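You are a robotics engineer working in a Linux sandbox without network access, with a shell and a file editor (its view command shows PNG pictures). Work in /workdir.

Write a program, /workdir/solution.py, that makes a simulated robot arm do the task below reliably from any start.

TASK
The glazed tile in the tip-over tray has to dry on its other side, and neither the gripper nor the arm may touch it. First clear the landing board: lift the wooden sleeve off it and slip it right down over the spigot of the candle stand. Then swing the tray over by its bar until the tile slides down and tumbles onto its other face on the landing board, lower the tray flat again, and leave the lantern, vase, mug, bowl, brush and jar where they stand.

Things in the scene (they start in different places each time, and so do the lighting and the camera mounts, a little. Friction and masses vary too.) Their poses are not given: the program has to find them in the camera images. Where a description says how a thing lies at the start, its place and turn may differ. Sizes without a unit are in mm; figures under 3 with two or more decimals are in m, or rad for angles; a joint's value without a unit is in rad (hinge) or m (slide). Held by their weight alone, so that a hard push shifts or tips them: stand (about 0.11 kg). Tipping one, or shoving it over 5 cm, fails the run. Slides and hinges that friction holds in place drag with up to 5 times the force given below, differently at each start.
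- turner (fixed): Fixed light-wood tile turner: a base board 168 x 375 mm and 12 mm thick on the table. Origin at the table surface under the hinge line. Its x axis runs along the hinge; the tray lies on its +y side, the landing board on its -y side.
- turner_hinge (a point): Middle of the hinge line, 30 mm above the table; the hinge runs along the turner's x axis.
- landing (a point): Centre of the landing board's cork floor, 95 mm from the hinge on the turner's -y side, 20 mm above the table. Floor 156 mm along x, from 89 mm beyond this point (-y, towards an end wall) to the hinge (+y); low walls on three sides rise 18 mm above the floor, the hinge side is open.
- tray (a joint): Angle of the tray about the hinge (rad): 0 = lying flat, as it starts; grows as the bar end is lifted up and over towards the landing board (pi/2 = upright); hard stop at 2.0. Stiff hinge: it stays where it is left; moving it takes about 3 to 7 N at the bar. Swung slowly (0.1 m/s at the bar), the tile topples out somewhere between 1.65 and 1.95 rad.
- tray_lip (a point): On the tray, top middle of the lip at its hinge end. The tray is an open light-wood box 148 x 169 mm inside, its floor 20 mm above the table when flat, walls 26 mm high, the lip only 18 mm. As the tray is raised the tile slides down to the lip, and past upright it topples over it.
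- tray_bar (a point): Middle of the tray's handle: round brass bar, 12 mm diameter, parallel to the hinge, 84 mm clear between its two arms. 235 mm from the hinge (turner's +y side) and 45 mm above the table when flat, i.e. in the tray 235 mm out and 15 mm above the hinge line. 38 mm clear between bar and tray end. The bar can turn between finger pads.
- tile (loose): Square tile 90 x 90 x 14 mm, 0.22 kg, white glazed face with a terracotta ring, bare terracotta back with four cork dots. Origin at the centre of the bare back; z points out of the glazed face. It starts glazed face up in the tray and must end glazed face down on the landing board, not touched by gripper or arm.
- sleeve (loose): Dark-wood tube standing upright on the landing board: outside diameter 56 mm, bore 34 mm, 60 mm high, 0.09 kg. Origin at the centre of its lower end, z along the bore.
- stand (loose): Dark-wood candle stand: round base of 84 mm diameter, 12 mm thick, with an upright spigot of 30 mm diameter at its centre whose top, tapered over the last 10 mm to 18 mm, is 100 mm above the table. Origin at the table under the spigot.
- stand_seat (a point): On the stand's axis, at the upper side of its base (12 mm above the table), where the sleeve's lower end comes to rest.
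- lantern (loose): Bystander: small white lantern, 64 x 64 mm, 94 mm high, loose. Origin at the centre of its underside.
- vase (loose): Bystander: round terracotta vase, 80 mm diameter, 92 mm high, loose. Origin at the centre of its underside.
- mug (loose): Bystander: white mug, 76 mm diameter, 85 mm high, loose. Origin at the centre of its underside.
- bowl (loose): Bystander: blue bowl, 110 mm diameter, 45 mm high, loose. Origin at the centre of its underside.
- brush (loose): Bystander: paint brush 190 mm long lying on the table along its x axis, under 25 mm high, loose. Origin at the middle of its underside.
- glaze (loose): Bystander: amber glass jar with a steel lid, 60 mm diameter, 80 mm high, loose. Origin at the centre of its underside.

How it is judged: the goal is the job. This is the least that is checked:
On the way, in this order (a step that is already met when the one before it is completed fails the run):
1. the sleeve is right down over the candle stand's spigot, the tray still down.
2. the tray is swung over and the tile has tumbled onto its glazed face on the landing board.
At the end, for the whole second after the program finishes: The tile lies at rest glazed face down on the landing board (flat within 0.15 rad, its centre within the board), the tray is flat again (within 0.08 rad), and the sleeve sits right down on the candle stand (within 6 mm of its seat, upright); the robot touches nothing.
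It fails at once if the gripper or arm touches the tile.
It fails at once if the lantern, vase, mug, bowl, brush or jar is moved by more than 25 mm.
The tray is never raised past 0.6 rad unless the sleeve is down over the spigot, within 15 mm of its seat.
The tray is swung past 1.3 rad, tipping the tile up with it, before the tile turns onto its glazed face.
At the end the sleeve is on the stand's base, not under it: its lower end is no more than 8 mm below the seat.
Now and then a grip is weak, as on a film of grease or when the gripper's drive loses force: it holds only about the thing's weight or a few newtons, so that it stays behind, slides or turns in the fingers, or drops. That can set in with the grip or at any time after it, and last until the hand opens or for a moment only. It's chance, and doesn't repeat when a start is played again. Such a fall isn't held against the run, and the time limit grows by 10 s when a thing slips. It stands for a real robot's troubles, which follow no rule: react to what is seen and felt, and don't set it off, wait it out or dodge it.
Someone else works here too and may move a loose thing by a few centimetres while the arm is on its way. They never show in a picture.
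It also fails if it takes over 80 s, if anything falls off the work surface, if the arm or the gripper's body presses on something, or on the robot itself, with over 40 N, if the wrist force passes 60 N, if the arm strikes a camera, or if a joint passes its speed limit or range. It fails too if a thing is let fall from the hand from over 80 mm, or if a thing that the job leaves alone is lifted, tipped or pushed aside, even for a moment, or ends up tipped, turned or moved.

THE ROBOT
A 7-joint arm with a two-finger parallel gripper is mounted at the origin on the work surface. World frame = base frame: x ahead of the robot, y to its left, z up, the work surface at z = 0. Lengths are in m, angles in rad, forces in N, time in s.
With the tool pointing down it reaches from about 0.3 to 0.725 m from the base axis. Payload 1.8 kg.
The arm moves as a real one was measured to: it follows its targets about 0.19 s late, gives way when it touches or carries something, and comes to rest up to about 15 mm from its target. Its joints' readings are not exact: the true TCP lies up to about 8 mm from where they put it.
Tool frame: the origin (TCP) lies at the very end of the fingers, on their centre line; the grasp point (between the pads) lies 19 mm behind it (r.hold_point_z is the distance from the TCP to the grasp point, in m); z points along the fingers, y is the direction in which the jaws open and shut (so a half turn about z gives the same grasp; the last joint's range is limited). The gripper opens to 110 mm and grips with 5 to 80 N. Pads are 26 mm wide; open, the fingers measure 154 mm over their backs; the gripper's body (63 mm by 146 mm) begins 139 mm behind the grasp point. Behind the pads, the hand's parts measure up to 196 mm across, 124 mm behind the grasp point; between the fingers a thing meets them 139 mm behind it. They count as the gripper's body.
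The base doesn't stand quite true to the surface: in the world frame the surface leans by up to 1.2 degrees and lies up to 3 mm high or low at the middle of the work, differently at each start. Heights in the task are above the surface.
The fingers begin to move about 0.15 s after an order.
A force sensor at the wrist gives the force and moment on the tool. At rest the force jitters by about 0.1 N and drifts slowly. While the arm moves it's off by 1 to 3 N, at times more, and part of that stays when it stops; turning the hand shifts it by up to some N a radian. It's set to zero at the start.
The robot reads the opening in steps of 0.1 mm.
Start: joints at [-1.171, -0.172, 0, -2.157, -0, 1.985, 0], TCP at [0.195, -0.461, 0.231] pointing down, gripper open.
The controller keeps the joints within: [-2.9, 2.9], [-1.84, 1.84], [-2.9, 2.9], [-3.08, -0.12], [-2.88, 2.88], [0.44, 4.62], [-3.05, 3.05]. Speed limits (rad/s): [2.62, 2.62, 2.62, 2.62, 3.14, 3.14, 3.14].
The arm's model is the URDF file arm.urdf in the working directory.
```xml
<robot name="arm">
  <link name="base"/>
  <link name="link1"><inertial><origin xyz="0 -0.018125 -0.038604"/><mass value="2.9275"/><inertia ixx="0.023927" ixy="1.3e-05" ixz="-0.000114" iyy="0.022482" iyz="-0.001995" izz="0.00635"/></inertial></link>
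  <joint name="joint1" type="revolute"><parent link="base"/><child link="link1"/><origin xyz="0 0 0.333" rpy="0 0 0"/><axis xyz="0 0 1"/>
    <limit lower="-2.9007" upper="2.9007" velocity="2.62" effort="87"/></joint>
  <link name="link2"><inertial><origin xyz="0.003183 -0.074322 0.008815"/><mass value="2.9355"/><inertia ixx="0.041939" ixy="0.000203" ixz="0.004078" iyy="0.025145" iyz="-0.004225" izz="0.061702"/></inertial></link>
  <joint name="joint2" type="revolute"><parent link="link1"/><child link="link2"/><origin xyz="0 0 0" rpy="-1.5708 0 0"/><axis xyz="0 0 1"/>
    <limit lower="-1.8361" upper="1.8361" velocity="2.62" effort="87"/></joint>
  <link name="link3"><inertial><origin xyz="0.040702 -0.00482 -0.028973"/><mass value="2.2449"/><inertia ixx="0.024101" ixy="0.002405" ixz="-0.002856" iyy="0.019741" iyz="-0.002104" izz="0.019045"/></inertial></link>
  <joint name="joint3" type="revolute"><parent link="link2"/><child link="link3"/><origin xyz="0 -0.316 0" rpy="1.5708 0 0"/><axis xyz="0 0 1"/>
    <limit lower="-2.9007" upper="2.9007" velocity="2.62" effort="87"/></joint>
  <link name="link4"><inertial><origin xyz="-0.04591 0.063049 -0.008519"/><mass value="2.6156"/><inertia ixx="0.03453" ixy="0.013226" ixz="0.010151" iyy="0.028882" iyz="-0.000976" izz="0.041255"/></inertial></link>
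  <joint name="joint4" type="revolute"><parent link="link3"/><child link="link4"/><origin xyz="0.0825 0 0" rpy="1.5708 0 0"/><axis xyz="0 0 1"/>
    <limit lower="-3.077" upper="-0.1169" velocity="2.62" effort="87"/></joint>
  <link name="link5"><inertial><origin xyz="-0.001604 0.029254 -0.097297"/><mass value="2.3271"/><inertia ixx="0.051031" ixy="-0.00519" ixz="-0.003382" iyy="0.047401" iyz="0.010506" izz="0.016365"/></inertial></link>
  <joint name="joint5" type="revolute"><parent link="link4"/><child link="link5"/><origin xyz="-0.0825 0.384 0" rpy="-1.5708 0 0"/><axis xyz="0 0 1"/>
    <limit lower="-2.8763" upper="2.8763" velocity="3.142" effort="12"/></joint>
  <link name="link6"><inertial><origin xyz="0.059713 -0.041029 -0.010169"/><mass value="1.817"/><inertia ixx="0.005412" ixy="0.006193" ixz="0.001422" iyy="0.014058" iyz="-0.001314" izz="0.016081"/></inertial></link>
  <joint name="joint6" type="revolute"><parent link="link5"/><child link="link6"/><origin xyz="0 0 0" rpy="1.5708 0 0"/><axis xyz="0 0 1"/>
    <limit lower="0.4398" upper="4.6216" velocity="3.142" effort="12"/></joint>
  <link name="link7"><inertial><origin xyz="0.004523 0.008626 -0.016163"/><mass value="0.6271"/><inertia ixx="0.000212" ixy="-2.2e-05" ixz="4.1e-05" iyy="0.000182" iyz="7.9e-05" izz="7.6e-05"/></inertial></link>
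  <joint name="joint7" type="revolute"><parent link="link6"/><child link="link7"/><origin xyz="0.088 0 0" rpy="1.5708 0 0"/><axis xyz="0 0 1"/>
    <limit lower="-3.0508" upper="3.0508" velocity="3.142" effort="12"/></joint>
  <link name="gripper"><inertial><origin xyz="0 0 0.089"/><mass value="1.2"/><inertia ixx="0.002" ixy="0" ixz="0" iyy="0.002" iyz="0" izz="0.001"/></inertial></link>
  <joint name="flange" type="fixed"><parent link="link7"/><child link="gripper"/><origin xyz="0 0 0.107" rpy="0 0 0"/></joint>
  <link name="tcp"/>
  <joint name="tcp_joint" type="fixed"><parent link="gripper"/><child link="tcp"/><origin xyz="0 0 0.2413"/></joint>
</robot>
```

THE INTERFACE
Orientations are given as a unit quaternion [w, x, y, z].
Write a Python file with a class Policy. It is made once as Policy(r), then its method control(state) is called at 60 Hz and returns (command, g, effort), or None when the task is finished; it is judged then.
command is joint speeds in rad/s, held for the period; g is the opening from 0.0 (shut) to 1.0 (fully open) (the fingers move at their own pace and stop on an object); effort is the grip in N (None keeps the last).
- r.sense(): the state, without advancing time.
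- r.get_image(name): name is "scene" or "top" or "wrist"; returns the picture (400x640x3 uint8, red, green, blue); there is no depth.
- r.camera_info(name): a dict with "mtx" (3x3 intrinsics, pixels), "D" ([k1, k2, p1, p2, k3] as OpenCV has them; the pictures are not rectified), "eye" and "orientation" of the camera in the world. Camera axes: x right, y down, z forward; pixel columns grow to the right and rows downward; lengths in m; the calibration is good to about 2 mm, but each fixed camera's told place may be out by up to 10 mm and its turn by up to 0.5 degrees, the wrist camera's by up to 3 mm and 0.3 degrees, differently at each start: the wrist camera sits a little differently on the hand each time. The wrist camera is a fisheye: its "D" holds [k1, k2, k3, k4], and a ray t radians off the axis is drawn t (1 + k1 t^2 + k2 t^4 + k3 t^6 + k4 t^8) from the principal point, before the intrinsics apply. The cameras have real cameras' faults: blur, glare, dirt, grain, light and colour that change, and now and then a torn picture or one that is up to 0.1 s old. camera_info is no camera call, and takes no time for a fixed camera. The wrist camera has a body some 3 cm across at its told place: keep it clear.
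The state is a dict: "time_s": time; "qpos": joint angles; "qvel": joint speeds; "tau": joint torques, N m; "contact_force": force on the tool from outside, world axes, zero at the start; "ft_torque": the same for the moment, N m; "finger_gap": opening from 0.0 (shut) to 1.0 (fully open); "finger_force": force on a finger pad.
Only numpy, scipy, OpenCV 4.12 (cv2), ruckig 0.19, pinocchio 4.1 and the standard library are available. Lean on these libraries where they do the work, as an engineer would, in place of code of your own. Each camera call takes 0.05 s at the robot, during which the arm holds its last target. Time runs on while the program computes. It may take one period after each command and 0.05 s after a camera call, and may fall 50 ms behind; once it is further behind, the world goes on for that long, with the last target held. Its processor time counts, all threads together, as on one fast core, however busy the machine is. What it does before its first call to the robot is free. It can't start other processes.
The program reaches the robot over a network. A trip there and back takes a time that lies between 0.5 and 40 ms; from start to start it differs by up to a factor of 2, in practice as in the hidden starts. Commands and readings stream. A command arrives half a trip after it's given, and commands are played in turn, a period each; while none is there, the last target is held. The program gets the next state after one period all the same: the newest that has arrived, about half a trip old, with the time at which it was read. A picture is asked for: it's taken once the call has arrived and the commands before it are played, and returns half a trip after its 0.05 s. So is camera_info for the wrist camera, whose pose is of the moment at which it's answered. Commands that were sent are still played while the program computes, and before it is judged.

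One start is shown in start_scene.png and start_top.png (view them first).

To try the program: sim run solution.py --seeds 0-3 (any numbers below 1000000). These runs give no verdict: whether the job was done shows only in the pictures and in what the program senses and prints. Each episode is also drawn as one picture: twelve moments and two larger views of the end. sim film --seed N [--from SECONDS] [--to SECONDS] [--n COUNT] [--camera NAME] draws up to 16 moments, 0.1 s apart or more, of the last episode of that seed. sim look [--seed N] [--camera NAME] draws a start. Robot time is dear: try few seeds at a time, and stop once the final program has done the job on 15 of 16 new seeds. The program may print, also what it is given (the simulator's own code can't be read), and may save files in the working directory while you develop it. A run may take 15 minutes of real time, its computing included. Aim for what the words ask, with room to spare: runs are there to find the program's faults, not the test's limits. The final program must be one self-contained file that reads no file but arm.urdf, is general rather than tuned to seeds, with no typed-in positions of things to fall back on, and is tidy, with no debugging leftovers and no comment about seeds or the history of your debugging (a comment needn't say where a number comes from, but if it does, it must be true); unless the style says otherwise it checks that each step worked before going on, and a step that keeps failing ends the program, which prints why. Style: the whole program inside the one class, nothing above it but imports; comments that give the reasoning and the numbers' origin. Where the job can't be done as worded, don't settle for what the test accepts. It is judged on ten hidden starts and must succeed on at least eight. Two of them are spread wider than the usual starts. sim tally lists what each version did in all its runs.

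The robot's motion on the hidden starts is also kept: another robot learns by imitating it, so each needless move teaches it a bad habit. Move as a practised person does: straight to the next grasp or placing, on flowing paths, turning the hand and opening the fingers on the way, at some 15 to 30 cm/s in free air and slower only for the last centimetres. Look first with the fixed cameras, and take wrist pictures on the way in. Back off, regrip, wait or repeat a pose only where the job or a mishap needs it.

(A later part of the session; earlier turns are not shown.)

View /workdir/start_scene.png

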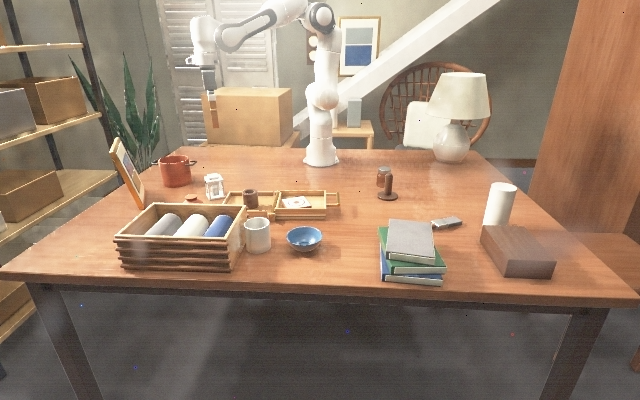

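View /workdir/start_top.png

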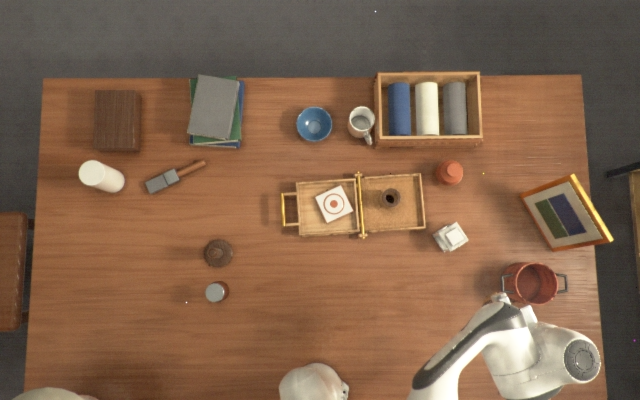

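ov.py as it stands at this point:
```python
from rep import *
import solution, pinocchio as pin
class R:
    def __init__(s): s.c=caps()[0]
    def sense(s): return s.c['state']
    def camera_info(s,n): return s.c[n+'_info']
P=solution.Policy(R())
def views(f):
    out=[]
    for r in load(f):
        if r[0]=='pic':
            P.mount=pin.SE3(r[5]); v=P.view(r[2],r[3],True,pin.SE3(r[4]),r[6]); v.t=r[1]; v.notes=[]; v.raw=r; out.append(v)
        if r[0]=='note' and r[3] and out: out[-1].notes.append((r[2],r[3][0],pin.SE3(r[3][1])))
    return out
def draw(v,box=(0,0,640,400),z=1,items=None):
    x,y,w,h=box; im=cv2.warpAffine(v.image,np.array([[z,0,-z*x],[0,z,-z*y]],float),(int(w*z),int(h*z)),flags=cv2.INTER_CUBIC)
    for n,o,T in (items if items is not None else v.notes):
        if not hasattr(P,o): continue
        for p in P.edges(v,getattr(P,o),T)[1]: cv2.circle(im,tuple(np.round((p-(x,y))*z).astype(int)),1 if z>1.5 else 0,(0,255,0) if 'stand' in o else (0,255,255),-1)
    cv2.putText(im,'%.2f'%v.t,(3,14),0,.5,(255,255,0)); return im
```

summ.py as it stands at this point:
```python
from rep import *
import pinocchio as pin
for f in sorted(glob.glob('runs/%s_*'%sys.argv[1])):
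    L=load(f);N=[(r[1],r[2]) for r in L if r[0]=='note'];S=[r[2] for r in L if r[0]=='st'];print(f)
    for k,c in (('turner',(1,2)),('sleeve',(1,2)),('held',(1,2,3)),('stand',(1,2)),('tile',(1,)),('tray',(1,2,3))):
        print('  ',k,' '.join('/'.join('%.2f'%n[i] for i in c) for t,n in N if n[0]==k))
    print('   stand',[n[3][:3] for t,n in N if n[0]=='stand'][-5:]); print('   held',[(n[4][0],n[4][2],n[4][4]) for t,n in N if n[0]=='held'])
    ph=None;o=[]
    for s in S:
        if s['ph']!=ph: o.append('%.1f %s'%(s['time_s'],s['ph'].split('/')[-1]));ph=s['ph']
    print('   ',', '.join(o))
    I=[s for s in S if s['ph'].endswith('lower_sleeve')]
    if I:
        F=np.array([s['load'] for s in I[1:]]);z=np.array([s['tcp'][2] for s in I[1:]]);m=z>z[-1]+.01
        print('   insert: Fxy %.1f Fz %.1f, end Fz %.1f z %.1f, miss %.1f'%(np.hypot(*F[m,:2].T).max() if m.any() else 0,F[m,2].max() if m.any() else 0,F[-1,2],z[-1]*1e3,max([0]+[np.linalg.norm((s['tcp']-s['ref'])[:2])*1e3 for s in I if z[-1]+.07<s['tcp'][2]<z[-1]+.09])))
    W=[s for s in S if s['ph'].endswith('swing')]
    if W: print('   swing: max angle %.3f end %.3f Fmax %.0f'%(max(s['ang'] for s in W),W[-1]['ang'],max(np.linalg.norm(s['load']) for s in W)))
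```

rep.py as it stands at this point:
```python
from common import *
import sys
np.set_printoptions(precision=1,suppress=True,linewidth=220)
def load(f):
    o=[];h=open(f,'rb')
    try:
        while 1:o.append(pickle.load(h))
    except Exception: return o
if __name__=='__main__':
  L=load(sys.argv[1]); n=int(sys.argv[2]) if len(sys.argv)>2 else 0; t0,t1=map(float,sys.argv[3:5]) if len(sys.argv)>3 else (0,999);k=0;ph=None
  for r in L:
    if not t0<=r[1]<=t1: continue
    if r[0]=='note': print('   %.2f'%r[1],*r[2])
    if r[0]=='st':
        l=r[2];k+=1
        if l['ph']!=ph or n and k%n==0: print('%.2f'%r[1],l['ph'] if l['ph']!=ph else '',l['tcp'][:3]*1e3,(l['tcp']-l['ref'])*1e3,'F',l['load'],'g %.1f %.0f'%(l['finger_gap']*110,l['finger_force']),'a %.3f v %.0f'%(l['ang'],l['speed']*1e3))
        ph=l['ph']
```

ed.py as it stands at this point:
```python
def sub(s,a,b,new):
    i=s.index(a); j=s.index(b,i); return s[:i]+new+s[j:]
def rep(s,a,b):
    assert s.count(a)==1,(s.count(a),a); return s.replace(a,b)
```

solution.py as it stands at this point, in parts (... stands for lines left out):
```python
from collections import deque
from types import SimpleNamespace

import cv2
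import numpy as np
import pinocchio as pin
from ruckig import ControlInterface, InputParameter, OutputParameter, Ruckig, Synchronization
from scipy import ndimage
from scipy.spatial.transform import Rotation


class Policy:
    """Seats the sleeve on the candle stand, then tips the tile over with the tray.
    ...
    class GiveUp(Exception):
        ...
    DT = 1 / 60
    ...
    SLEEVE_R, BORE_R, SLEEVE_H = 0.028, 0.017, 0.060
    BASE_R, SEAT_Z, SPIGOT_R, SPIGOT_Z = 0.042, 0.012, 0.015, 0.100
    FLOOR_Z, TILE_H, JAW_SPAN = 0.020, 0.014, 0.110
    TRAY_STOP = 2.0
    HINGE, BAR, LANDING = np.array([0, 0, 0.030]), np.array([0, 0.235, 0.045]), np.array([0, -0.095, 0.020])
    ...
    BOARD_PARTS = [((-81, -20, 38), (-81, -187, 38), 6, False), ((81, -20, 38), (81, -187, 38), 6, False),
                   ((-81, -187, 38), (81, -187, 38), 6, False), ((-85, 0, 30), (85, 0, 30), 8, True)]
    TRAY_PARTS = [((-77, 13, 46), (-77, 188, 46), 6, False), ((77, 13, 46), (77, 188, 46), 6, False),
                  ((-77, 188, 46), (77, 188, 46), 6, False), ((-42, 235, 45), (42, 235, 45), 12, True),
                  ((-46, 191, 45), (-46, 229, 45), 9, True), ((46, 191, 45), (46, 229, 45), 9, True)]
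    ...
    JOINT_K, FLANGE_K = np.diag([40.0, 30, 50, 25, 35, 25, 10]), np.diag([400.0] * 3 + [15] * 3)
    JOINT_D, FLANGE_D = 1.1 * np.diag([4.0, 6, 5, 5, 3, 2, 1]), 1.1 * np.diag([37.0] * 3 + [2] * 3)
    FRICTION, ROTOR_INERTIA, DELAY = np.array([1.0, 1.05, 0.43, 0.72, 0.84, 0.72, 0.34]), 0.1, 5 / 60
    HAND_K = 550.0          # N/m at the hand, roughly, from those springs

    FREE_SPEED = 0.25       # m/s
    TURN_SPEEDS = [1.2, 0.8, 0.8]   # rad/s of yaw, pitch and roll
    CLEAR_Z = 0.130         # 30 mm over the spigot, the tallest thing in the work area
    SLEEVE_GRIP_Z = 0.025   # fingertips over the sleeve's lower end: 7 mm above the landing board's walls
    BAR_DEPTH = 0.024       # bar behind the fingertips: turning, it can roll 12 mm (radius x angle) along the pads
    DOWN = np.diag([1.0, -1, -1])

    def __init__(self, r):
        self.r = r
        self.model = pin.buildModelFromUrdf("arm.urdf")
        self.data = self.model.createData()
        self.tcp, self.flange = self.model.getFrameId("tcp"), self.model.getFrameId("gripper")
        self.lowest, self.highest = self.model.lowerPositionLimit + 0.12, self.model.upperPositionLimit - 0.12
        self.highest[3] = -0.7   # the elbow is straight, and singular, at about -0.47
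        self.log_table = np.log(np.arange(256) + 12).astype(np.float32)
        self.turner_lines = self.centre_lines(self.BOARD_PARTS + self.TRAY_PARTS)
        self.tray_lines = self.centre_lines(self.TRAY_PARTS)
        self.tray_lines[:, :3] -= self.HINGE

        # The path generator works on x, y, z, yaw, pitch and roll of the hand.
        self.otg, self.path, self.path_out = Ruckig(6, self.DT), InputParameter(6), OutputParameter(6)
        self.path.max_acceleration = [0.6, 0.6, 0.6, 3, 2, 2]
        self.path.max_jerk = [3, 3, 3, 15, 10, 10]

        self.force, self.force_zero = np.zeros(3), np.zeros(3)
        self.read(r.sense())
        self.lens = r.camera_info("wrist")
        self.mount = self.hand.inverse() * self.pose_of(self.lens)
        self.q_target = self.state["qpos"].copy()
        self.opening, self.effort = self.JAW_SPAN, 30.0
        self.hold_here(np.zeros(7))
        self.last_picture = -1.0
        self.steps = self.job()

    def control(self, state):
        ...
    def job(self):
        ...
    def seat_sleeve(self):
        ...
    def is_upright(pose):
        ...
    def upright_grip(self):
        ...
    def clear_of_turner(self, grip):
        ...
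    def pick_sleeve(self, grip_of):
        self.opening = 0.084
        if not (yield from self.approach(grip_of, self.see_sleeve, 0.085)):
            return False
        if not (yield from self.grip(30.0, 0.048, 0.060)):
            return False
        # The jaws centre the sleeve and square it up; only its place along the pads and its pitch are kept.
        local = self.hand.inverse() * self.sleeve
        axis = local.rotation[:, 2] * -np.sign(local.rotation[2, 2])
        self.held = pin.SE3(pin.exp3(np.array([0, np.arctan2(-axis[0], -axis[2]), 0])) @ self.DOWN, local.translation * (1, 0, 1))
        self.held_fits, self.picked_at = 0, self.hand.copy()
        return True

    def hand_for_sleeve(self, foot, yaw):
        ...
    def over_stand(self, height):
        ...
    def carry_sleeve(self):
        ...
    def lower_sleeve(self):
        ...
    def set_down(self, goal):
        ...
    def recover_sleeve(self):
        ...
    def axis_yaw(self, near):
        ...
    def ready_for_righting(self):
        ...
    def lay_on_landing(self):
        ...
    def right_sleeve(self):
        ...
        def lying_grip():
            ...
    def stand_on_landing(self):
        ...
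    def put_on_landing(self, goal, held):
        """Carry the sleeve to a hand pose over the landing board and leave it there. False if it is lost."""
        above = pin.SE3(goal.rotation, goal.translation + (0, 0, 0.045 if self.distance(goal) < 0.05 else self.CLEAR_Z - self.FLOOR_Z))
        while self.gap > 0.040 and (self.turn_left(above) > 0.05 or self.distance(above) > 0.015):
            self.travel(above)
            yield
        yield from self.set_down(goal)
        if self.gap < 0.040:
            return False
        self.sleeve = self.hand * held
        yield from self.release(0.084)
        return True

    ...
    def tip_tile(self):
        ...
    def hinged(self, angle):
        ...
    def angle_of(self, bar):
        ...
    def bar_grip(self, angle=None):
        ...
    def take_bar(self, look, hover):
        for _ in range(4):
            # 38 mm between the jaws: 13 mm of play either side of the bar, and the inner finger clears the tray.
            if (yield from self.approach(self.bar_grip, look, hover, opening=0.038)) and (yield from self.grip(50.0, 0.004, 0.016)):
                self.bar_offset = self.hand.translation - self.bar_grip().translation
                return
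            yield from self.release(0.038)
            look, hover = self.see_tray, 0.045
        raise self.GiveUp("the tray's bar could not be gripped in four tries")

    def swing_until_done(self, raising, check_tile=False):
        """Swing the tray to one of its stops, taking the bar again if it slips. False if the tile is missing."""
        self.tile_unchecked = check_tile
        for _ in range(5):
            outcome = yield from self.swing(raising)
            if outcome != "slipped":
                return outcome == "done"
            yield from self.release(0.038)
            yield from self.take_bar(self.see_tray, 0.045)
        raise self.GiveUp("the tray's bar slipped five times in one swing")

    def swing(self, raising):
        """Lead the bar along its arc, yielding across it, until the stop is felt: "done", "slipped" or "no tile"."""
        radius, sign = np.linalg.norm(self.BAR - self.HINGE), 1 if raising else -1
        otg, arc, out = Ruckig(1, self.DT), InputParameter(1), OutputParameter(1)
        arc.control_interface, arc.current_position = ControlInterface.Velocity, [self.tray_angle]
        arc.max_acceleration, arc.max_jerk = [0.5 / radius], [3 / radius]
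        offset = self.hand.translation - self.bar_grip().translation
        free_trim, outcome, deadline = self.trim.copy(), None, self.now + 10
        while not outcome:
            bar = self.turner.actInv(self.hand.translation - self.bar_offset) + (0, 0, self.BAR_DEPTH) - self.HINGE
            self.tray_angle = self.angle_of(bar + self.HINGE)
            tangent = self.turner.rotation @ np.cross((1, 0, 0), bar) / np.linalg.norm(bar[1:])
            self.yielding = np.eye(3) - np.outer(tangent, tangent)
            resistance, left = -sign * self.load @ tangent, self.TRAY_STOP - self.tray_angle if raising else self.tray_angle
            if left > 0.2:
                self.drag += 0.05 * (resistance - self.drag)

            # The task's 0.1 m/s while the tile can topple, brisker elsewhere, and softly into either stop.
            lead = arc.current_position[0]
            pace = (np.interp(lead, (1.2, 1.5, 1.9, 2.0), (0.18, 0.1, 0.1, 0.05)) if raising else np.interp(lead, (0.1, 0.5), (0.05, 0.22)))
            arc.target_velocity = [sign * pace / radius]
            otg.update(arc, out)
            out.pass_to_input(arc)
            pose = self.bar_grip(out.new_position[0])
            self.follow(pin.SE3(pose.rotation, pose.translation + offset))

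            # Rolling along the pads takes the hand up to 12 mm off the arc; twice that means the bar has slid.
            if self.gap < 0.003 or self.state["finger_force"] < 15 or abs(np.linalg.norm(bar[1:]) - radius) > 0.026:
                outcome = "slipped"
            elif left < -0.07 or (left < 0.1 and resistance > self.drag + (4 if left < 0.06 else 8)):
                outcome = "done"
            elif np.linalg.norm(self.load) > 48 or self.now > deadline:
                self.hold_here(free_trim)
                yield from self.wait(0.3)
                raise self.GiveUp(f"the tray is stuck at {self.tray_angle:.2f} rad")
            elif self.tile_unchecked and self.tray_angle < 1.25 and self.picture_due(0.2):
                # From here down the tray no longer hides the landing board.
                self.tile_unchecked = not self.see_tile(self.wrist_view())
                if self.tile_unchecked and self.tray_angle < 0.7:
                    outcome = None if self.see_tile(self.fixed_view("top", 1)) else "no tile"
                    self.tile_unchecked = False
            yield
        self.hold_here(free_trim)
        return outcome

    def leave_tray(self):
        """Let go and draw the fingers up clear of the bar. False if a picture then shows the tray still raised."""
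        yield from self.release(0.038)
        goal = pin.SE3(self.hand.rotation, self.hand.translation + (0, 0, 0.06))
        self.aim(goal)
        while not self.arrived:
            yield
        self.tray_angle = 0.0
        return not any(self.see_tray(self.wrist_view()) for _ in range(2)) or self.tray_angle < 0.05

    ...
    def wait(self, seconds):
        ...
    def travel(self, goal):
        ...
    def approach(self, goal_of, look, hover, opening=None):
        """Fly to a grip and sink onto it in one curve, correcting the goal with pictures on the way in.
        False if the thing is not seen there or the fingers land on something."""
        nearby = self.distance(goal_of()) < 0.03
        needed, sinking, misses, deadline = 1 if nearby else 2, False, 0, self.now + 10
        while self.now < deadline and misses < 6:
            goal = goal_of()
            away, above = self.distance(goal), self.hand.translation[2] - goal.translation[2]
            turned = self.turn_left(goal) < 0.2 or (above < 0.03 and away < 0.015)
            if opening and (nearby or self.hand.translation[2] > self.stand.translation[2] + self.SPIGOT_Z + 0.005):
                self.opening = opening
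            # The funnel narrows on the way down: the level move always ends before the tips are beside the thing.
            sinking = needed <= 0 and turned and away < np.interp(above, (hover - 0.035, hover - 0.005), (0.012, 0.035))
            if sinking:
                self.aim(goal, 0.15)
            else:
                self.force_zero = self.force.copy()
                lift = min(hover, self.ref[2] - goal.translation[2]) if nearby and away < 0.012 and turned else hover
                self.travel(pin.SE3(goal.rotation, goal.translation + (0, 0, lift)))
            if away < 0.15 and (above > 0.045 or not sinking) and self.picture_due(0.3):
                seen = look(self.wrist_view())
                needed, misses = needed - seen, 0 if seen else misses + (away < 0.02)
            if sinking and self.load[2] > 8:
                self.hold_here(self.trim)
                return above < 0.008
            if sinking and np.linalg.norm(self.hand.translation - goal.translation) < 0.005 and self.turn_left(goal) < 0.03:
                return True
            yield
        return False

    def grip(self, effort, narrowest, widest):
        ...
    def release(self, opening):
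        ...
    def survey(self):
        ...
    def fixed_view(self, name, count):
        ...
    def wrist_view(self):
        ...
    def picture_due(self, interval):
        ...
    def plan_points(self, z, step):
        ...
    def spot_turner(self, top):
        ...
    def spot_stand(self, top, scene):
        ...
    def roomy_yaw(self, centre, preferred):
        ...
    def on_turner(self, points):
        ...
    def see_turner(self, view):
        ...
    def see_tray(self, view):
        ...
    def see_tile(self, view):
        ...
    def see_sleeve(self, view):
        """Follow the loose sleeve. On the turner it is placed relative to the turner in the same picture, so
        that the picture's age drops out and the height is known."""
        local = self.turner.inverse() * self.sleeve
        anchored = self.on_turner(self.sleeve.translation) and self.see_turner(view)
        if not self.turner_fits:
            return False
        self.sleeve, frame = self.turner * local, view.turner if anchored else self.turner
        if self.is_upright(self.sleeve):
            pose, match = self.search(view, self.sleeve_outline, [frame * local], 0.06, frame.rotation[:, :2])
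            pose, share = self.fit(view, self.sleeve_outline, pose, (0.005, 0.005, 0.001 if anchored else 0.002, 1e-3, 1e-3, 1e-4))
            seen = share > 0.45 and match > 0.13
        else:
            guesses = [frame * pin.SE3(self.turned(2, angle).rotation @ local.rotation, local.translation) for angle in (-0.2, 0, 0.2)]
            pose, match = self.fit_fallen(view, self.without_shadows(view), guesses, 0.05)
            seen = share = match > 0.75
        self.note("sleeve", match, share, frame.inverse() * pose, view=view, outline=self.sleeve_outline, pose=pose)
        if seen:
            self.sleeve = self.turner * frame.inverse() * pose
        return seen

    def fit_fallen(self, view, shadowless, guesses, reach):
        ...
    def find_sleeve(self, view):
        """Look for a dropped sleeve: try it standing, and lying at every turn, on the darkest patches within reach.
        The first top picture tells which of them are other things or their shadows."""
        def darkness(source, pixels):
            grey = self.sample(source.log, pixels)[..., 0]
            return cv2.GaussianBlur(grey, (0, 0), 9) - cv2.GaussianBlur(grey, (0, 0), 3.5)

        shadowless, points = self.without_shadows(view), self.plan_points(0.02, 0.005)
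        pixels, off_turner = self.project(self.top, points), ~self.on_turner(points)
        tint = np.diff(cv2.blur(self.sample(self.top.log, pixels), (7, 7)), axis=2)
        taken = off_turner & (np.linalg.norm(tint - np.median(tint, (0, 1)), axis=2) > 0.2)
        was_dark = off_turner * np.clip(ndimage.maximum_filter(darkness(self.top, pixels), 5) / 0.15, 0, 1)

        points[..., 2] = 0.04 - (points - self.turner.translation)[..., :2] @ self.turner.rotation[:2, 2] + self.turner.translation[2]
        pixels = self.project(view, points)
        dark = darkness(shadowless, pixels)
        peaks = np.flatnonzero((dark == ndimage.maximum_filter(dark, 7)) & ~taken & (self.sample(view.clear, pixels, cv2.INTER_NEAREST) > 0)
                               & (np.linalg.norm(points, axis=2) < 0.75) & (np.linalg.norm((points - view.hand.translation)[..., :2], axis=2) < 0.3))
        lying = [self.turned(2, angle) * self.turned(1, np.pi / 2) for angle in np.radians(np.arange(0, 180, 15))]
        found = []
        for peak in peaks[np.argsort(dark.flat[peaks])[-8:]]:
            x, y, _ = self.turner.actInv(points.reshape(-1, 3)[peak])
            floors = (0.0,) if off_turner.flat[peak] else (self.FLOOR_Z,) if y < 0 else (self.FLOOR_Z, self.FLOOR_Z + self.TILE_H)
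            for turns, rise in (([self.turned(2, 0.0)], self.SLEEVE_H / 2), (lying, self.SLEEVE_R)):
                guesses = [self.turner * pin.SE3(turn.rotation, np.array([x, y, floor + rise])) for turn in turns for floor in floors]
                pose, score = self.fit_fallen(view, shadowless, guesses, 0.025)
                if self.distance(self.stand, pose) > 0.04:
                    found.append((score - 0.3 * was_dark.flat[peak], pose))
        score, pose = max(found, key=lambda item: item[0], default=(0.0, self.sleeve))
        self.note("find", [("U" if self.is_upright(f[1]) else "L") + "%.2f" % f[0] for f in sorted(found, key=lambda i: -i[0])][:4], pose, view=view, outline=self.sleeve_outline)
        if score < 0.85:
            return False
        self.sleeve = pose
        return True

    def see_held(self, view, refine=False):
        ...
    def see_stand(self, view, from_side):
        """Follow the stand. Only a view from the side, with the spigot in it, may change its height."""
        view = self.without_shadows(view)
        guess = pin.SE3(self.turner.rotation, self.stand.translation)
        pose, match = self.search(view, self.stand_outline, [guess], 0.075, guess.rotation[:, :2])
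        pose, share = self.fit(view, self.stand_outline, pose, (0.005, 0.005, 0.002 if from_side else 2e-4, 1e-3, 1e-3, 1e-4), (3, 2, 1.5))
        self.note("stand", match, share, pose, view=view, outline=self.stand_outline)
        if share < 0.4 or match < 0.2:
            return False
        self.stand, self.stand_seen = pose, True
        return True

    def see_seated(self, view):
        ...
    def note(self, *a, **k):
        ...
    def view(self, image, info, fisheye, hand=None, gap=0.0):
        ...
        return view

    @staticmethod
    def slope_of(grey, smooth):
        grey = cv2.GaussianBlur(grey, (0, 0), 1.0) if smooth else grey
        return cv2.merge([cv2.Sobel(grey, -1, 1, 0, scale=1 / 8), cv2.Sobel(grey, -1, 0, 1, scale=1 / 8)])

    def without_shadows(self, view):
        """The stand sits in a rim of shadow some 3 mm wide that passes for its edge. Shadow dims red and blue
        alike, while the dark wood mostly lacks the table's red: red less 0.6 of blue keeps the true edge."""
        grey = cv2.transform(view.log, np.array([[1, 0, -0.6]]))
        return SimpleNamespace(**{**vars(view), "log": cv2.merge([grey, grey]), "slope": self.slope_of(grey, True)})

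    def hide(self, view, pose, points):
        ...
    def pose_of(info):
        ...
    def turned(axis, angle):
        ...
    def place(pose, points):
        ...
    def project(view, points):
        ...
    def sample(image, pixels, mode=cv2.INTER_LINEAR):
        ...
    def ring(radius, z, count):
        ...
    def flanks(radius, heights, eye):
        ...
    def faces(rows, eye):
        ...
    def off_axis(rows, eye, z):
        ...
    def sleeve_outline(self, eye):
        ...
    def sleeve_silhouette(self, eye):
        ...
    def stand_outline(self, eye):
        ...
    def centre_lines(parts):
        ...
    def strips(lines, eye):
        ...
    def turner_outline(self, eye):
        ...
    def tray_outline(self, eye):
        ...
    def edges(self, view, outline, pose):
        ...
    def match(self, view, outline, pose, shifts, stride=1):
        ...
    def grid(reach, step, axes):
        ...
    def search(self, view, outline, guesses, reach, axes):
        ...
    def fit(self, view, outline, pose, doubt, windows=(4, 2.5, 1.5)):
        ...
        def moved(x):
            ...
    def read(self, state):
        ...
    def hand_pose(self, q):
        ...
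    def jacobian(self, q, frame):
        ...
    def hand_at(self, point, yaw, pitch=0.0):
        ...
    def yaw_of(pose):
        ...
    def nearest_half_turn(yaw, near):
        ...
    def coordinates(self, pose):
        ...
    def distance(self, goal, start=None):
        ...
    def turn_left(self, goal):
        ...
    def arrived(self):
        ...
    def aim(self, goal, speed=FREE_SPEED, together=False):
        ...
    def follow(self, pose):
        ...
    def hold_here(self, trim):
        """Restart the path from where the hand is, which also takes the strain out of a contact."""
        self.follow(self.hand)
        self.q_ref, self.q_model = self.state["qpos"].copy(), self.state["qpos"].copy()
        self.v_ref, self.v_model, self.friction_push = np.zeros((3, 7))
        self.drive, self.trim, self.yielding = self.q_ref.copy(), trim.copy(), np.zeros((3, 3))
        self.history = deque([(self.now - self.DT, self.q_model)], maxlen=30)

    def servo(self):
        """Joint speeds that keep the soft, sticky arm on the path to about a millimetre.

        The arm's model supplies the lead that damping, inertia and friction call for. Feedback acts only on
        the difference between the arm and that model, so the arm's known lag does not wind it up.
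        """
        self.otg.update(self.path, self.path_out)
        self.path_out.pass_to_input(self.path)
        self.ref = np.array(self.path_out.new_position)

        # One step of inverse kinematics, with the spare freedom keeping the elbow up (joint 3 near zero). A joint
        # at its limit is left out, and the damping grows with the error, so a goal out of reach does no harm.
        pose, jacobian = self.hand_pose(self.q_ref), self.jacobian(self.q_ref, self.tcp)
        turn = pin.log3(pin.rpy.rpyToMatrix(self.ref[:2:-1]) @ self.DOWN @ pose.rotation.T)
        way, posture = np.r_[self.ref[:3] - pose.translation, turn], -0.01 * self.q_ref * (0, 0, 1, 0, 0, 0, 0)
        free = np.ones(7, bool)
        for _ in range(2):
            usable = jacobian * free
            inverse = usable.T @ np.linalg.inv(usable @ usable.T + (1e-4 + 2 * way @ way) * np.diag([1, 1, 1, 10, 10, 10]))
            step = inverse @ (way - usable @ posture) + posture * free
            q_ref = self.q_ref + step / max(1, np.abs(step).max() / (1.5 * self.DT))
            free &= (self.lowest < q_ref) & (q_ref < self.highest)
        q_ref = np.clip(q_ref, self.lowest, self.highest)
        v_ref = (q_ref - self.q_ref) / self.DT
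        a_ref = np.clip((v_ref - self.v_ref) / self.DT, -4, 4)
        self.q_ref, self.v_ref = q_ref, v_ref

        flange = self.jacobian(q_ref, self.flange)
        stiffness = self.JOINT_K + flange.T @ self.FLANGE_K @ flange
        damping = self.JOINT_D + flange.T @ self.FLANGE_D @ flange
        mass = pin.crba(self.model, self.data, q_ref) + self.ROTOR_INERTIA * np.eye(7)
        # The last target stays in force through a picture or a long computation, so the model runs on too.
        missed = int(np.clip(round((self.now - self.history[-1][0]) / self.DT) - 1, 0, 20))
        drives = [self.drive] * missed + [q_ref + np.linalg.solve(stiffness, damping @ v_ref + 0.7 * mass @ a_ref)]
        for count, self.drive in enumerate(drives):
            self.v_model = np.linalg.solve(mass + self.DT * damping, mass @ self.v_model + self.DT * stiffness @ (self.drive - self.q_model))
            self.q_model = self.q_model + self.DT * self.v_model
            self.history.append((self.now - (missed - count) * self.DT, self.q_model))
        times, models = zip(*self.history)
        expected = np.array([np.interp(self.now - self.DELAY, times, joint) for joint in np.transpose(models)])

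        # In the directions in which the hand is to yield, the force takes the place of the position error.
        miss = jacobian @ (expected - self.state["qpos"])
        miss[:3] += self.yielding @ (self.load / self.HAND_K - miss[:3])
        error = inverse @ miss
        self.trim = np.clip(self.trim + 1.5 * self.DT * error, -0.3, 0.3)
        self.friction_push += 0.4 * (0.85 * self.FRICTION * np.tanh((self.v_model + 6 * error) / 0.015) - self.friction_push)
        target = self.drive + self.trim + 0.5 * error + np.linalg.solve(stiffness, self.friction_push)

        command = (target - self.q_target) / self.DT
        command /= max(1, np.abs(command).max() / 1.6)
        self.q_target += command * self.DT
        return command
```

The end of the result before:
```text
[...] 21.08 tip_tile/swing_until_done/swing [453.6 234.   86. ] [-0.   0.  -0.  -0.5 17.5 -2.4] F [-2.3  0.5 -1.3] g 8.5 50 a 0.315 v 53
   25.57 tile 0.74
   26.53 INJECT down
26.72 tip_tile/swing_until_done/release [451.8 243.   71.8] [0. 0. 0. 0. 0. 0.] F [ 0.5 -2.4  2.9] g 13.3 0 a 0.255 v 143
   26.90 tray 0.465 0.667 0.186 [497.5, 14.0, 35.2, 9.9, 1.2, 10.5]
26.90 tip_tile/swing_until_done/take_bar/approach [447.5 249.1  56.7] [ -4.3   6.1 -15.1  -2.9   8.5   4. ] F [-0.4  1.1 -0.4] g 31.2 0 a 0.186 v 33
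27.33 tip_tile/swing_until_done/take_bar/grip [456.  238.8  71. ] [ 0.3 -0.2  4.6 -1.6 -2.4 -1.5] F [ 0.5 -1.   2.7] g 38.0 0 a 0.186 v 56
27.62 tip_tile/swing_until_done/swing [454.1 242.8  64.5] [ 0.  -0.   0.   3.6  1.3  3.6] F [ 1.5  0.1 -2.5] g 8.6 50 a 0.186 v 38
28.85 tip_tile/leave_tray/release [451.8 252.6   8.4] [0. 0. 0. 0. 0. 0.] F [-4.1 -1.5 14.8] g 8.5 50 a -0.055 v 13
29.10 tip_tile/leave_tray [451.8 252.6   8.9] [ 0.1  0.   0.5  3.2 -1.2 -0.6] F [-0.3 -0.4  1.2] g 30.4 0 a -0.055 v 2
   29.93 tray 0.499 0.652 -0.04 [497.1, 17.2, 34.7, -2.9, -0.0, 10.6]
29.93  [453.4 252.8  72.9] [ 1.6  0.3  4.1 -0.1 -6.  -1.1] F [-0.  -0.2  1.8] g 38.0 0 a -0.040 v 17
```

```bash
cd /workdir && cat > p16.py <<'E'
from ov import *
V=views('runs/eSB_1799219790711144286.pkl')
print(P.mount.translation*1e3)
for v in V:
    if 16<v.t<23.2: print(round(v.t,2),v.camera.translation*1e3,v.hand.translation*1e3)
save('a.png',grid([draw(v) for v in V if 16<v.t<23.2],2))
E
python p16.py
```

View /workdir/a.png

```text
[  65.1    7.7 -221.9]
16.46 [702.7 -28.3 266.4] [639.4 -42.5  44.3]
22.05 [578.4 154.  140.9] [648.3 -57.1  76.6]
22.42 [577.5 154.6 148.4] [647.4 -55.7  81.8]
22.77 [577.4 154.9 197.1] [647.  -55.6 130.5]
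23.12 [576.  155.7 240. ] [643.5 -52.4 164.4]
```

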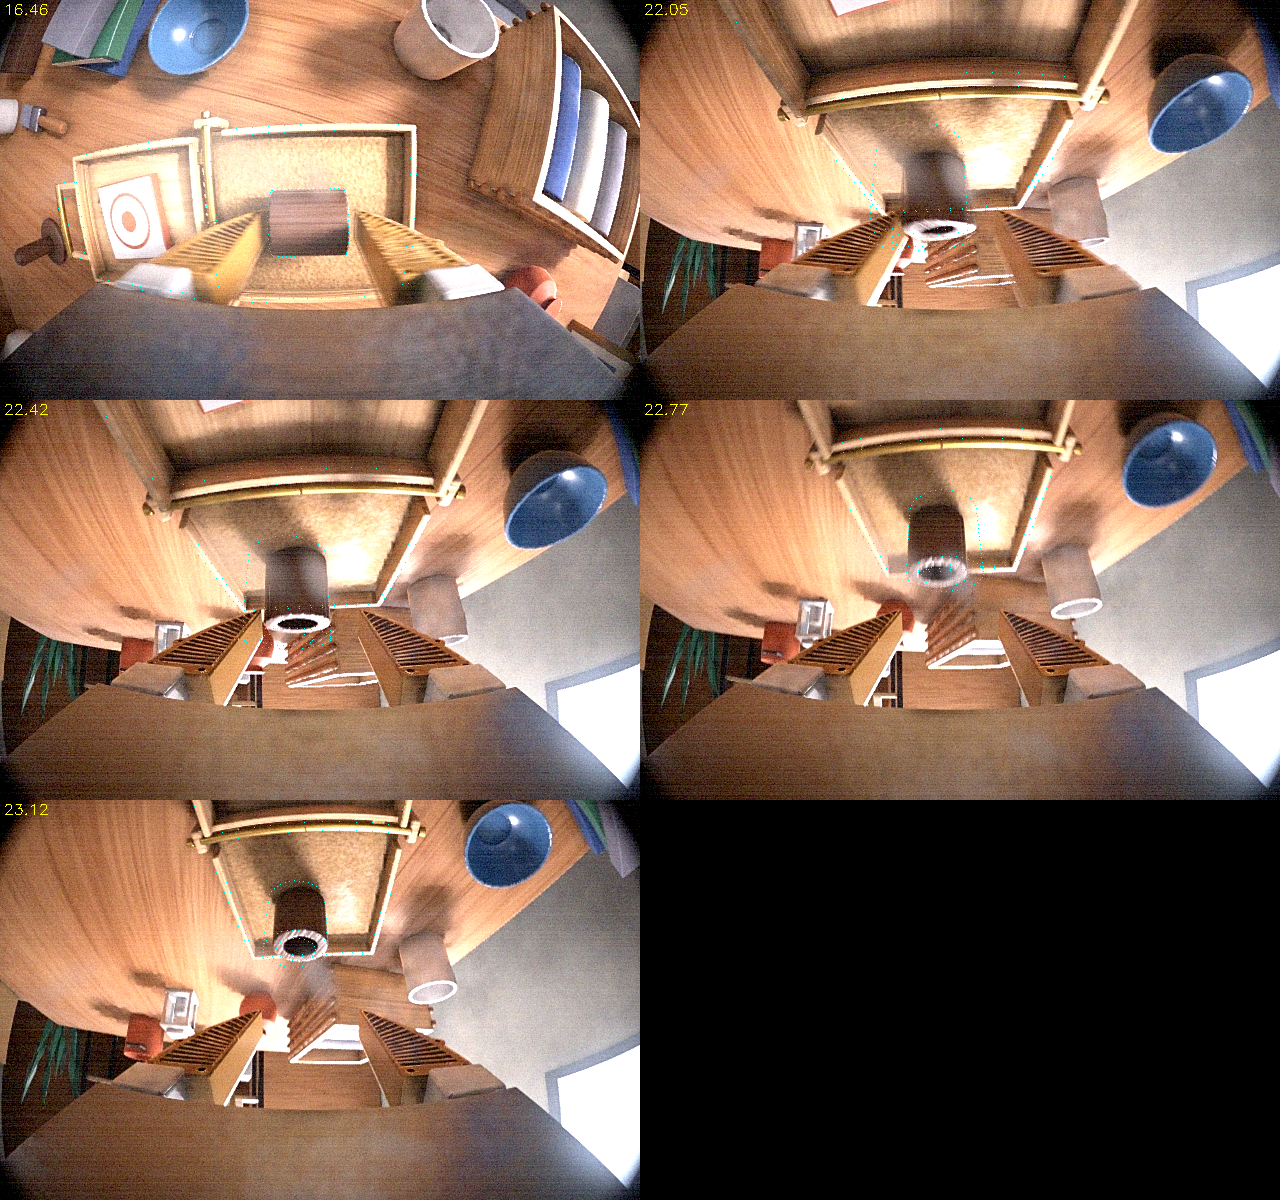

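```bash
cd /workdir && python summ.py c | grep -E "swing:|tray|insert"; python summ.py a | grep -E "swing:|tray|insert";python rep.py runs/eSB_1799219790880840465.pkl 5 26.5 29.2 | cut -c1-200; python rep.py runs/eSB_1799219790880840465.pkl 4 20.2 21.2 | cut -c1-200
```

```text
   tray 0.50/0.80/-0.03
   insert: Fxy 0.8 Fz 1.2, end Fz 0.2 z 26.9, miss 1.1
   swing: max angle 2.016 end 0.016 Fmax 11
   tray 0.60/0.70/0.01
   insert: Fxy 0.9 Fz 0.8, end Fz 0.6 z 32.2, miss 1.0
   swing: max angle 2.003 end 0.018 Fmax 13
   tray 0.49/0.62/0.04
   insert: Fxy 0.9 Fz 0.9, end Fz -0.5 z 30.0, miss 0.9
   swing: max angle 2.004 end 0.020 Fmax 13
   tray 0.46/0.70/-0.02
   insert: Fxy 0.6 Fz 0.9, end Fz 0.4 z 38.6, miss 1.1
   swing: max angle 2.002 end 0.024 Fmax 13
26.50 tip_tile/swing_until_done/swing [454.9 229.9 106.6] [-2.  -2.6 16.3 -0.1  0.6  0.9] F [ 1.1 -3.1  4.9] g 8.5 50 a 0.402 v 212
   26.53 INJECT down
26.57  [453.7 235.1  94.4] [-2.5 -1.  14.  -0.2  1.   1.3] F [ 0.9 -3.2  4.9] g 8.5 50 a 0.346 v 188
26.65  [452.6 240.   81. ] [-3.   0.5 11.1 -0.3  1.6  1.6] F [ 0.8 -2.8  4. ] g 8.5 50 a 0.286 v 156
26.72 tip_tile/swing_until_done/release [451.8 243.   71.8] [0. 0. 0. 0. 0. 0.] F [ 0.5 -2.4  2.9] g 13.3 0 a 0.255 v 143
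26.73  [451.6 244.   69.6] [-0.2  1.  -2.2 -2.  -0.   1. ] F [ 0.3 -1.8  2.1] g 17.5 0 a 0.255 v 143
26.82  [450.  248.9  59.6] [ -1.8   5.9 -12.2  -7.1   1.    5.4] F [ 0.2 -0.3  0.6] g 27.8 0 a 0.255 v 117
   26.90 tray 0.465 0.667 0.186 [497.5, 14.0, 35.2, 9.9, 1.2, 10.5]
26.90 tip_tile/swing_until_done/take_bar/approach [447.5 249.1  56.7] [ -4.3   6.1 -15.1  -2.9   8.5   4. ] F [-0.4  1.1 -0.4] g 31.2 0 a 0.186 v 33
27.03  [452.2 245.   66.9] [-0.1  2.4 -4.6 -1.4  2.9  1.9] F [ 0.5 -0.7  1.7] g 37.6 0 a 0.186 v 118
27.12  [455.9 242.8  74. ] [ 2.4  1.5  4.2 -2.8 -5.4  2.1] F [ 1.2 -1.5  2.7] g 38.0 0 a 0.186 v 74
27.20  [457.8 241.2  76.3] [ 3.   1.3  8.7 -3.5 -9.2  2.5] F [ 1.  -1.3  3.3] g 38.0 0 a 0.186 v 23
27.28  [456.8 239.5  73.6] [ 1.2  0.4  7.1 -2.7 -5.  -0.1] F [ 0.6 -1.   3. ] g 38.0 0 a 0.186 v 56
27.33 tip_tile/swing_until_done/take_bar/grip [456.  238.8  71. ] [ 0.3 -0.2  4.6 -1.6 -2.4 -1.5] F [ 0.5 -1.   2.7] g 38.0 0 a 0.186 v 56
27.37  [455.5 238.6  69.3] [-0.2 -0.4  2.9 -0.9 -1.  -1.9] F [ 0.  -0.2 -0.1] g 38.0 0 a 0.186 v 51
27.45  [454.6 239.   66.1] [-1.1  0.  -0.4  0.2  1.6 -1.8] F [ 0.   0.1 -0.1] g 38.0 0 a 0.186 v 30
27.53  [454.6 239.2  64.3] [-1.1  0.2 -2.2  0.3  2.4 -1.7] F [ 0.1 -0.   0. ] g 29.0 0 a 0.186 v 13
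27.62 tip_tile/swing_until_done/swing [454.1 242.8  64.5] [ 0.  -0.   0.   3.6  1.3  3.6] F [ 1.5  0.1 -2.5] g 8.6 50 a 0.186 v 38
27.70  [454.1 242.7  64.5] [ 0.  -0.2  0.4  8.   1.1  2.6] F [ 1.4  1.2 -2.6] g 8.5 50 a 0.186 v 3
27.78  [454.3 242.7  64.4] [ 0.3 -0.8  2.8  9.6  0.7  1.2] F [-0.4  0.4  0.2] g 8.5 50 a 0.185 v 2
27.87  [454.2 242.7  63.7] [ 0.5 -1.9  7.5 10.2  0.2 -2.3] F [-0.6 -0.9  2.6] g 8.5 50 a 0.183 v 18
27.95  [454.  243.6  60.7] [ 0.5 -2.4 11.1  9.1 -0.4 -4.1] F [-1.1 -1.3  3.5] g 8.5 50 a 0.169 v 58
28.03  [453.6 245.2  54.8] [ 0.4 -1.8 11.5  8.3 -2.1 -2.4] F [-1.  -0.9  3.8] g 8.5 50 a 0.143 v 86
28.12  [453.3 247.   47.8] [ 0.2 -0.7  9.3  8.5 -3.9 -0.5] F [-0.8 -0.7  3.7] g 8.5 50 a 0.112 v 86
28.20  [453.  248.3  41.6] [ 0.   0.1  7.3  9.2 -4.3 -0.5] F [-0.5 -0.3  3.6] g 8.5 50 a 0.086 v 67
28.28  [452.7 249.2  36.5] [-0.1  0.6  6.3  8.9 -3.4 -1.1] F [-0.3 -0.2  3.6] g 8.5 50 a 0.064 v 59
28.37  [452.5 250.   31.8] [-0.3  1.   5.8  7.8 -2.1 -0.6] F [ 0.1 -0.3  3.7] g 8.5 50 a 0.044 v 55
28.45  [452.3 250.7  27.5] [-0.5  1.4  5.6  7.1 -0.9  0.1] F [-0.4 -0.2  4. ] g 8.5 50 a 0.025 v 52
28.53  [452.1 251.2  23.3] [-0.6  1.7  5.5  6.8  0.   0.2] F [-0.7 -0.4  3.9] g 8.5 50 a 0.008 v 50
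28.62  [451.9 251.6  19.1] [-0.7  2.   5.5  6.8  0.  -0.5] F [-0.6 -0.   3.7] g 8.5 50 a -0.010 v 51
28.70  [451.8 252.   14.9] [-0.8  2.3  5.5  6.5 -1.1 -0.5] F [-0.4 -0.   4. ] g 8.5 50 a -0.028 v 51
28.78  [451.7 252.4  10.7] [-0.9  2.7  5.4  5.9 -1.9  0.3] F [-0.4  0.2  4.2] g 8.5 50 a -0.046 v 50
28.85 tip_tile/leave_tray/release [451.8 252.6   8.4] [0. 0. 0. 0. 0. 0.] F [-4.1 -1.5 14.8] g 8.5 50 a -0.055 v 13
28.87  [451.8 252.6   8.6] [ 0.1  0.1  0.3 -0.  -0.5 -0. ] F [-4.8 -2.  13.9] g 8.5 50 a -0.055 v 6
28.95  [451.7 252.6   8.7] [-0.   0.1  0.4 -0.1 -0.9 -0.6] F [-3.5 -2.1 12.2] g 8.5 50 a -0.055 v 6
29.03  [451.8 252.7   8.9] [ 0.   0.1  0.5  3.4 -1.2 -0.5] F [-1.3 -1.1  3.3] g 13.3 0 a -0.055 v 2
29.10 tip_tile/leave_tray [451.8 252.6   8.9] [ 0.1  0.   0.5  3.2 -1.2 -0.6] F [-0.3 -0.4  1.2] g 30.4 0 a -0.055 v 2
29.12  [451.9 252.6   8.9] [ 0.1 -0.   0.5  3.1 -1.2 -0.6] F [-0.1 -0.4  0.9] g 32.7 0 a -0.055 v 3
29.20  [452.  252.3   8.8] [ 0.2 -0.3 -0.3  2.3 -1.1 -0.7] F [ 0.2 -0.2  0.5] g 37.1 0 a -0.055 v 4
20.21 tip_tile/swing_until_done/swing [454.2 248.7  52.6] [ -0.8   6.8 -27.7   5.4  10.8   2.8] F [ 1.1  2.1 -9.3] g 8.3 50 a 0.136 v 204
20.26  [454.8 246.5  62.9] [ -0.8   7.5 -25.9   5.3  12.1   2.3] F [ 0.8  1.7 -9.3] g 8.3 50 a 0.181 v 215
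   20.26 INJECT up
20.32  [455.7 242.7  76.8] [ -0.7   8.1 -23.1   5.   11.6   1.7] F [ 0.   2.1 -8.9] g 8.3 50 a 0.242 v 218
20.39  [456.8 238.2  90.5] [ -0.6   8.5 -20.3   4.7   9.1   1.7] F [ 0.   3.  -8.5] g 8.3 50 a 0.304 v 214
20.44 tip_tile/swing_until_done/release [457.6 234.6 100.5] [0. 0. 0. 0. 0. 0.] F [ 0.2  3.2 -6. ] g 13.2 1 a 0.334 v 223
20.46  [458.  233.3 104. ] [ 0.4 -1.3  3.5 -1.4 -1.1 -0.1] F [ 0.4  2.5 -4.4] g 17.5 0 a 0.334 v 239
20.52  [460.3 227.  119.3] [ 2.7 -7.6 18.8 -6.8 -6.7 -1.7] F [ 0.3  2.3 -2.5] g 26.9 4 a 0.334 v 230
20.59  [463.9 225.5 129.7] [  6.3  -9.1  29.3 -10.4 -20.5   0.4] F [ 0.4 -0.1  3.1] g 29.2 0 a 0.334 v 83
   20.62 tray 0.371 0.661 0.315 [496.3, 20.3, 33.4, 18.1, 1.8, 10.3]
20.62 tip_tile/swing_until_done/take_bar/approach [464.8 226.1 130.5] [  7.2  -8.5  30.   -9.2 -25.2   0. ] F [ 0.9 -0.7  4.2] g 31.2 0 a 0.315 v 52
20.72  [462.7 231.2 117.6] [  5.   -3.4  17.1  -2.8 -25.   -1.6] F [-0.1  0.4 -1. ] g 37.0 0 a 0.315 v 241
20.78  [457.3 235.4 102.3] [ -0.2   0.7   2.3   2.3 -10.8  -1.6] F [-0.8  0.9 -3.7] g 37.7 0 a 0.315 v 252
20.80 tip_tile/swing_until_done/take_bar/grip [455.8 236.3  98.7] [-1.6  1.5 -1.1  3.2 -6.2 -1.4] F [-1.1  1.3 -4.5] g 37.8 0 a 0.315 v 237
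20.85  [452.  238.4  89.5] [-5.3  3.5 -9.3  4.4  7.8 -0.5] F [ 0.2  0.4 -0.2] g 38.0 0 a 0.315 v 168
20.92  [449.  239.4  82.1] [ -8.1   4.3 -15.3   6.2  22.2   0.5] F [ 0.  -0.1 -0.2] g 38.0 0 a 0.315 v 68
20.98  [449.5 238.4  80.9] [ -7.4   3.2 -15.9   4.4  25.6   1.1] F [-0.1 -0.3  0.1] g 33.3 0 a 0.315 v 49
21.05  [452.9 237.   84.4] [ -4.    1.7 -12.4   0.3  18.4   1.4] F [ 0.6 -3.9 -1.4] g 12.9 11 a 0.315 v 153
21.08 tip_tile/swing_until_done/swing [453.6 234.   86. ] [-0.   0.  -0.  -0.5 17.5 -2.4] F [-2.3  0.5 -1.3] g 8.5 50 a 0.315 v 53
21.12  [453.5 233.6  87.5] [-0.1 -0.3  1.4  1.8 16.7 -2.7] F [-1.7 -0.6 -3.5] g 8.5 50 a 0.321 v 39
21.18  [453.5 233.   88.5] [-0.2 -0.7  1.8  4.3 14.6 -3.3] F [ 0.3 -0.2 -4.8] g 8.5 50 a 0.327 v 6
Traceback (most recent call last):
  File "/workdir/summ.py", line 6, in <module>
    print('  ',k,' '.join('/'.join('%.2f'%n[i] for i in c) for t,n in N if n[0]==k))
                 ~~~~~~~~^^^^^^^^^^^^^^^^^^^^^^^^^^^^^^^^^^^^^^^^^^^^^^^^^^^^^^^^^^
  File "/workdir/summ.py", line 6, in <genexpr>
    print('  ',k,' '.join('/'.join('%.2f'%n[i] for i in c) for t,n in N if n[0]==k))
                          ~~~~~~~~^^^^^^^^^^^^^^^^^^^^^^^^
  File "/workdir/summ.py", line 6, in <genexpr>
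    print('  ',k,' '.join('/'.join('%.2f'%n[i] for i in c) for t,n in N if n[0]==k))
                                   ~~~~~~^~~~~
TypeError: must be real number, not list
```

```bash
cd /workdir && cat > e20.py <<'E'
from ed import *
s=open('solution.py').read()
s=rep(s,"OutputParameter, Ruckig, Synchronization","OutputParameter, Ruckig, RuckigError, Synchronization")
s=rep(s,"""        self.otg.update(self.path, self.path_out)
        self.path_out.pass_to_input(self.path)
        self.ref = np.array(self.path_out.new_position)
""","""        self.ref = self.advance(self.otg, self.path)
""")
s=rep(s,"self.otg, self.path, self.path_out = Ruckig(6, self.DT), InputParameter(6), OutputParameter(6)","self.otg, self.path = Ruckig(6, self.DT), InputParameter(6)")
s=rep(s,"otg, arc, out = Ruckig(1, self.DT), InputParameter(1), OutputParameter(1)","otg, arc = Ruckig(1, self.DT), InputParameter(1)")
s=rep(s,"""            otg.update(arc, out)
            out.pass_to_input(arc)
            pose = self.bar_grip(out.new_position[0])
""","""            pose = self.bar_grip(self.advance(otg, arc)[0])
""")
s=rep(s,"    def servo(self):\n",'''    def advance(self, otg, path):
        """Move a path on by one period. Ruckig finds no profile for a few numerically awkward states; coasting
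        for that period, with the state rounded, leads out of them."""
        try:
            out = OutputParameter(path.degrees_of_freedom)
            otg.reset()
            otg.update(path, out)
            out.pass_to_input(path)
        except RuckigError:
            path.current_position = np.round(path.current_position + self.DT * np.array(path.current_velocity), 6)
            path.current_velocity = np.round(0.99 * np.array(path.current_velocity), 4)
            path.current_acceleration = np.round(0.9 * np.array(path.current_acceleration), 3)
        return np.array(path.current_position)

    def servo(self):
''')
# approach
s=rep(s,"turned = self.turn_left(goal) < 0.2 or (above < 0.03 and away < 0.015)",
"""# Already astride the thing, the hand may pitch about the jaws' axis, but a yaw would knock it.
            turned = self.turn_left(goal) < 0.2 or (above < 0.03 and away < 0.015 and abs(self.coordinates(goal)[3] - self.ref[3]) < 0.2)""")
s=rep(s,"""            if sinking and np.linalg.norm(self.hand.translation - goal.translation) < 0.005 and self.turn_left(goal) < 0.03:
                return True""","""            # The fingers start 0.15 s after the order, by which time the last 5 mm are done.
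            off = np.abs(self.coordinates(goal) - self.coordinates(self.hand))
            if sinking and np.linalg.norm(off[:3]) < 0.005 and off[3:].max() < 0.04 and self.speed < 0.12:
                return True""")
s=rep(s,"self.grip(30.0, 0.048, 0.060)","self.grip(30.0, 0.048, 0.066)")
s=rep(s,"""        self.sleeve = self.hand * held
        yield from self.release(0.084)
""","""        # Wherever it sat in the fingers, it now rests on the floor.
        local = self.turner.actInv(self.hand * held)
        local.translation[2] = self.FLOOR_Z + (self.SLEEVE_H / 2 if self.is_upright(local) else self.SLEEVE_R)
        self.sleeve = self.turner * local
        yield from self.release(0.084)
""")
s=rep(s,"""            yield from self.release(0.038)
            yield from self.take_bar(self.see_tray, 0.045)
        raise self.GiveUp("the tray's bar slipped""","""            yield from self.release(0.038)
            yield from self.wait(0.6)   # the soft arm swings on after a sudden stop, and would blur the pictures
            yield from self.take_bar(self.see_tray, 0.045)
        raise self.GiveUp("the tray's bar slipped""")
s=rep(s,"""        self.tray_angle = 0.0
        return not any(self.see_tray(self.wrist_view()) for _ in range(2)) or self.tray_angle < 0.05
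""","""        # From above, the angle is seen to 0.04 rad or so; a stop felt where it belongs is the better evidence.
        allowed, self.tray_angle = 0.09 if abs(self.tray_angle) < 0.04 else 0.04, 0.0
        return not any(self.see_tray(self.wrist_view()) for _ in range(2)) or self.tray_angle < allowed
""")
s=sub(s,"    def without_shadows(","        return SimpleNamespace(**",'''    def without_shadows(self, view, weights):
        """The picture in a mix of its log colours in which shadows, which dim all colours alike, nearly vanish."""
        grey = cv2.transform(view.log, np.array([weights], float))
''')
s=rep(s,"    DOWN = np.diag","""
    # Mixes of red, green and blue that keep the dark wood dark against the table and drop shadows, chosen on
    # wrist pictures. The stand's rim of shadow passes for its edge; a lying sleeve's has the sleeve's own shape.
    STAND_MIX, SLEEVE_MIX = (1, 0, -0.6), (0, 1, -0.87)

    DOWN = np.diag""")
s=rep(s,"view = self.without_shadows(view)\n","view = self.without_shadows(view, self.STAND_MIX)\n")
s=rep(s,"self.fit_fallen(view, self.without_shadows(view), guesses, 0.05)","self.fit_fallen(view, self.without_shadows(view, self.SLEEVE_MIX), guesses, 0.05)")
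s=rep(s,"shadowless, points = self.without_shadows(view), self","shadowless, points = self.without_shadows(view, self.SLEEVE_MIX), self")
s=rep(s,"seen = share = match > 0.75","seen = share = match > 0.7")
s=rep(s,"if score < 0.85:","if score < 0.78:")
open('solution.py','w').write(s)
E
python e20.py
cat > p17.py <<'E'
from ov import *
import ruckig,time
rng=np.random.default_rng(0); n=0; run=0; worst=0; T=0
class O:
    def __init__(s): s.o=ruckig.Ruckig(6,1/60); s.err=False
    def reset(s): s.o.reset()
    def update(s,a,b):
        s.err=True; s.o.update(a,b); s.err=False
o=O(); t=time.time(); stuck=0
for k in range(2500):
    g=pin.SE3(pin.rpy.rpyToMatrix(*(rng.normal(size=3)*[.01,.3*(rng.random()<.3),.7*(rng.random()<.6)]))@P.DOWN,rng.uniform([.3,-.4,0],[.7,.4,.2]) if rng.random()<.5 else P.ref[:3]+rng.normal(size=3)*10**rng.uniform(-9,-2))
    N=rng.choice([20,60,400]); m=rng.integers(3)
    for i in range(N):
        if i%20==19 and N<400: g.translation+=rng.normal(size=3)*.002
        P.travel(g) if m==0 else P.aim(g,.15 if m==1 else np.clip(3*abs(P.ref[2]-g.translation[2]),.04,.13))
        P.ref=P.advance(o,P.path); T+=1
        run=run+1 if o.err else 0; n+=o.err; worst=max(worst,run)
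    if N==400 and np.abs(P.ref-P.coordinates(g)).max()>3e-4: stuck+=1
print(T,n,worst,stuck,(time.time()-t)/T)
E
python p17.py
```

```text
392960 20 1 74 6.649715261661269e-05
```

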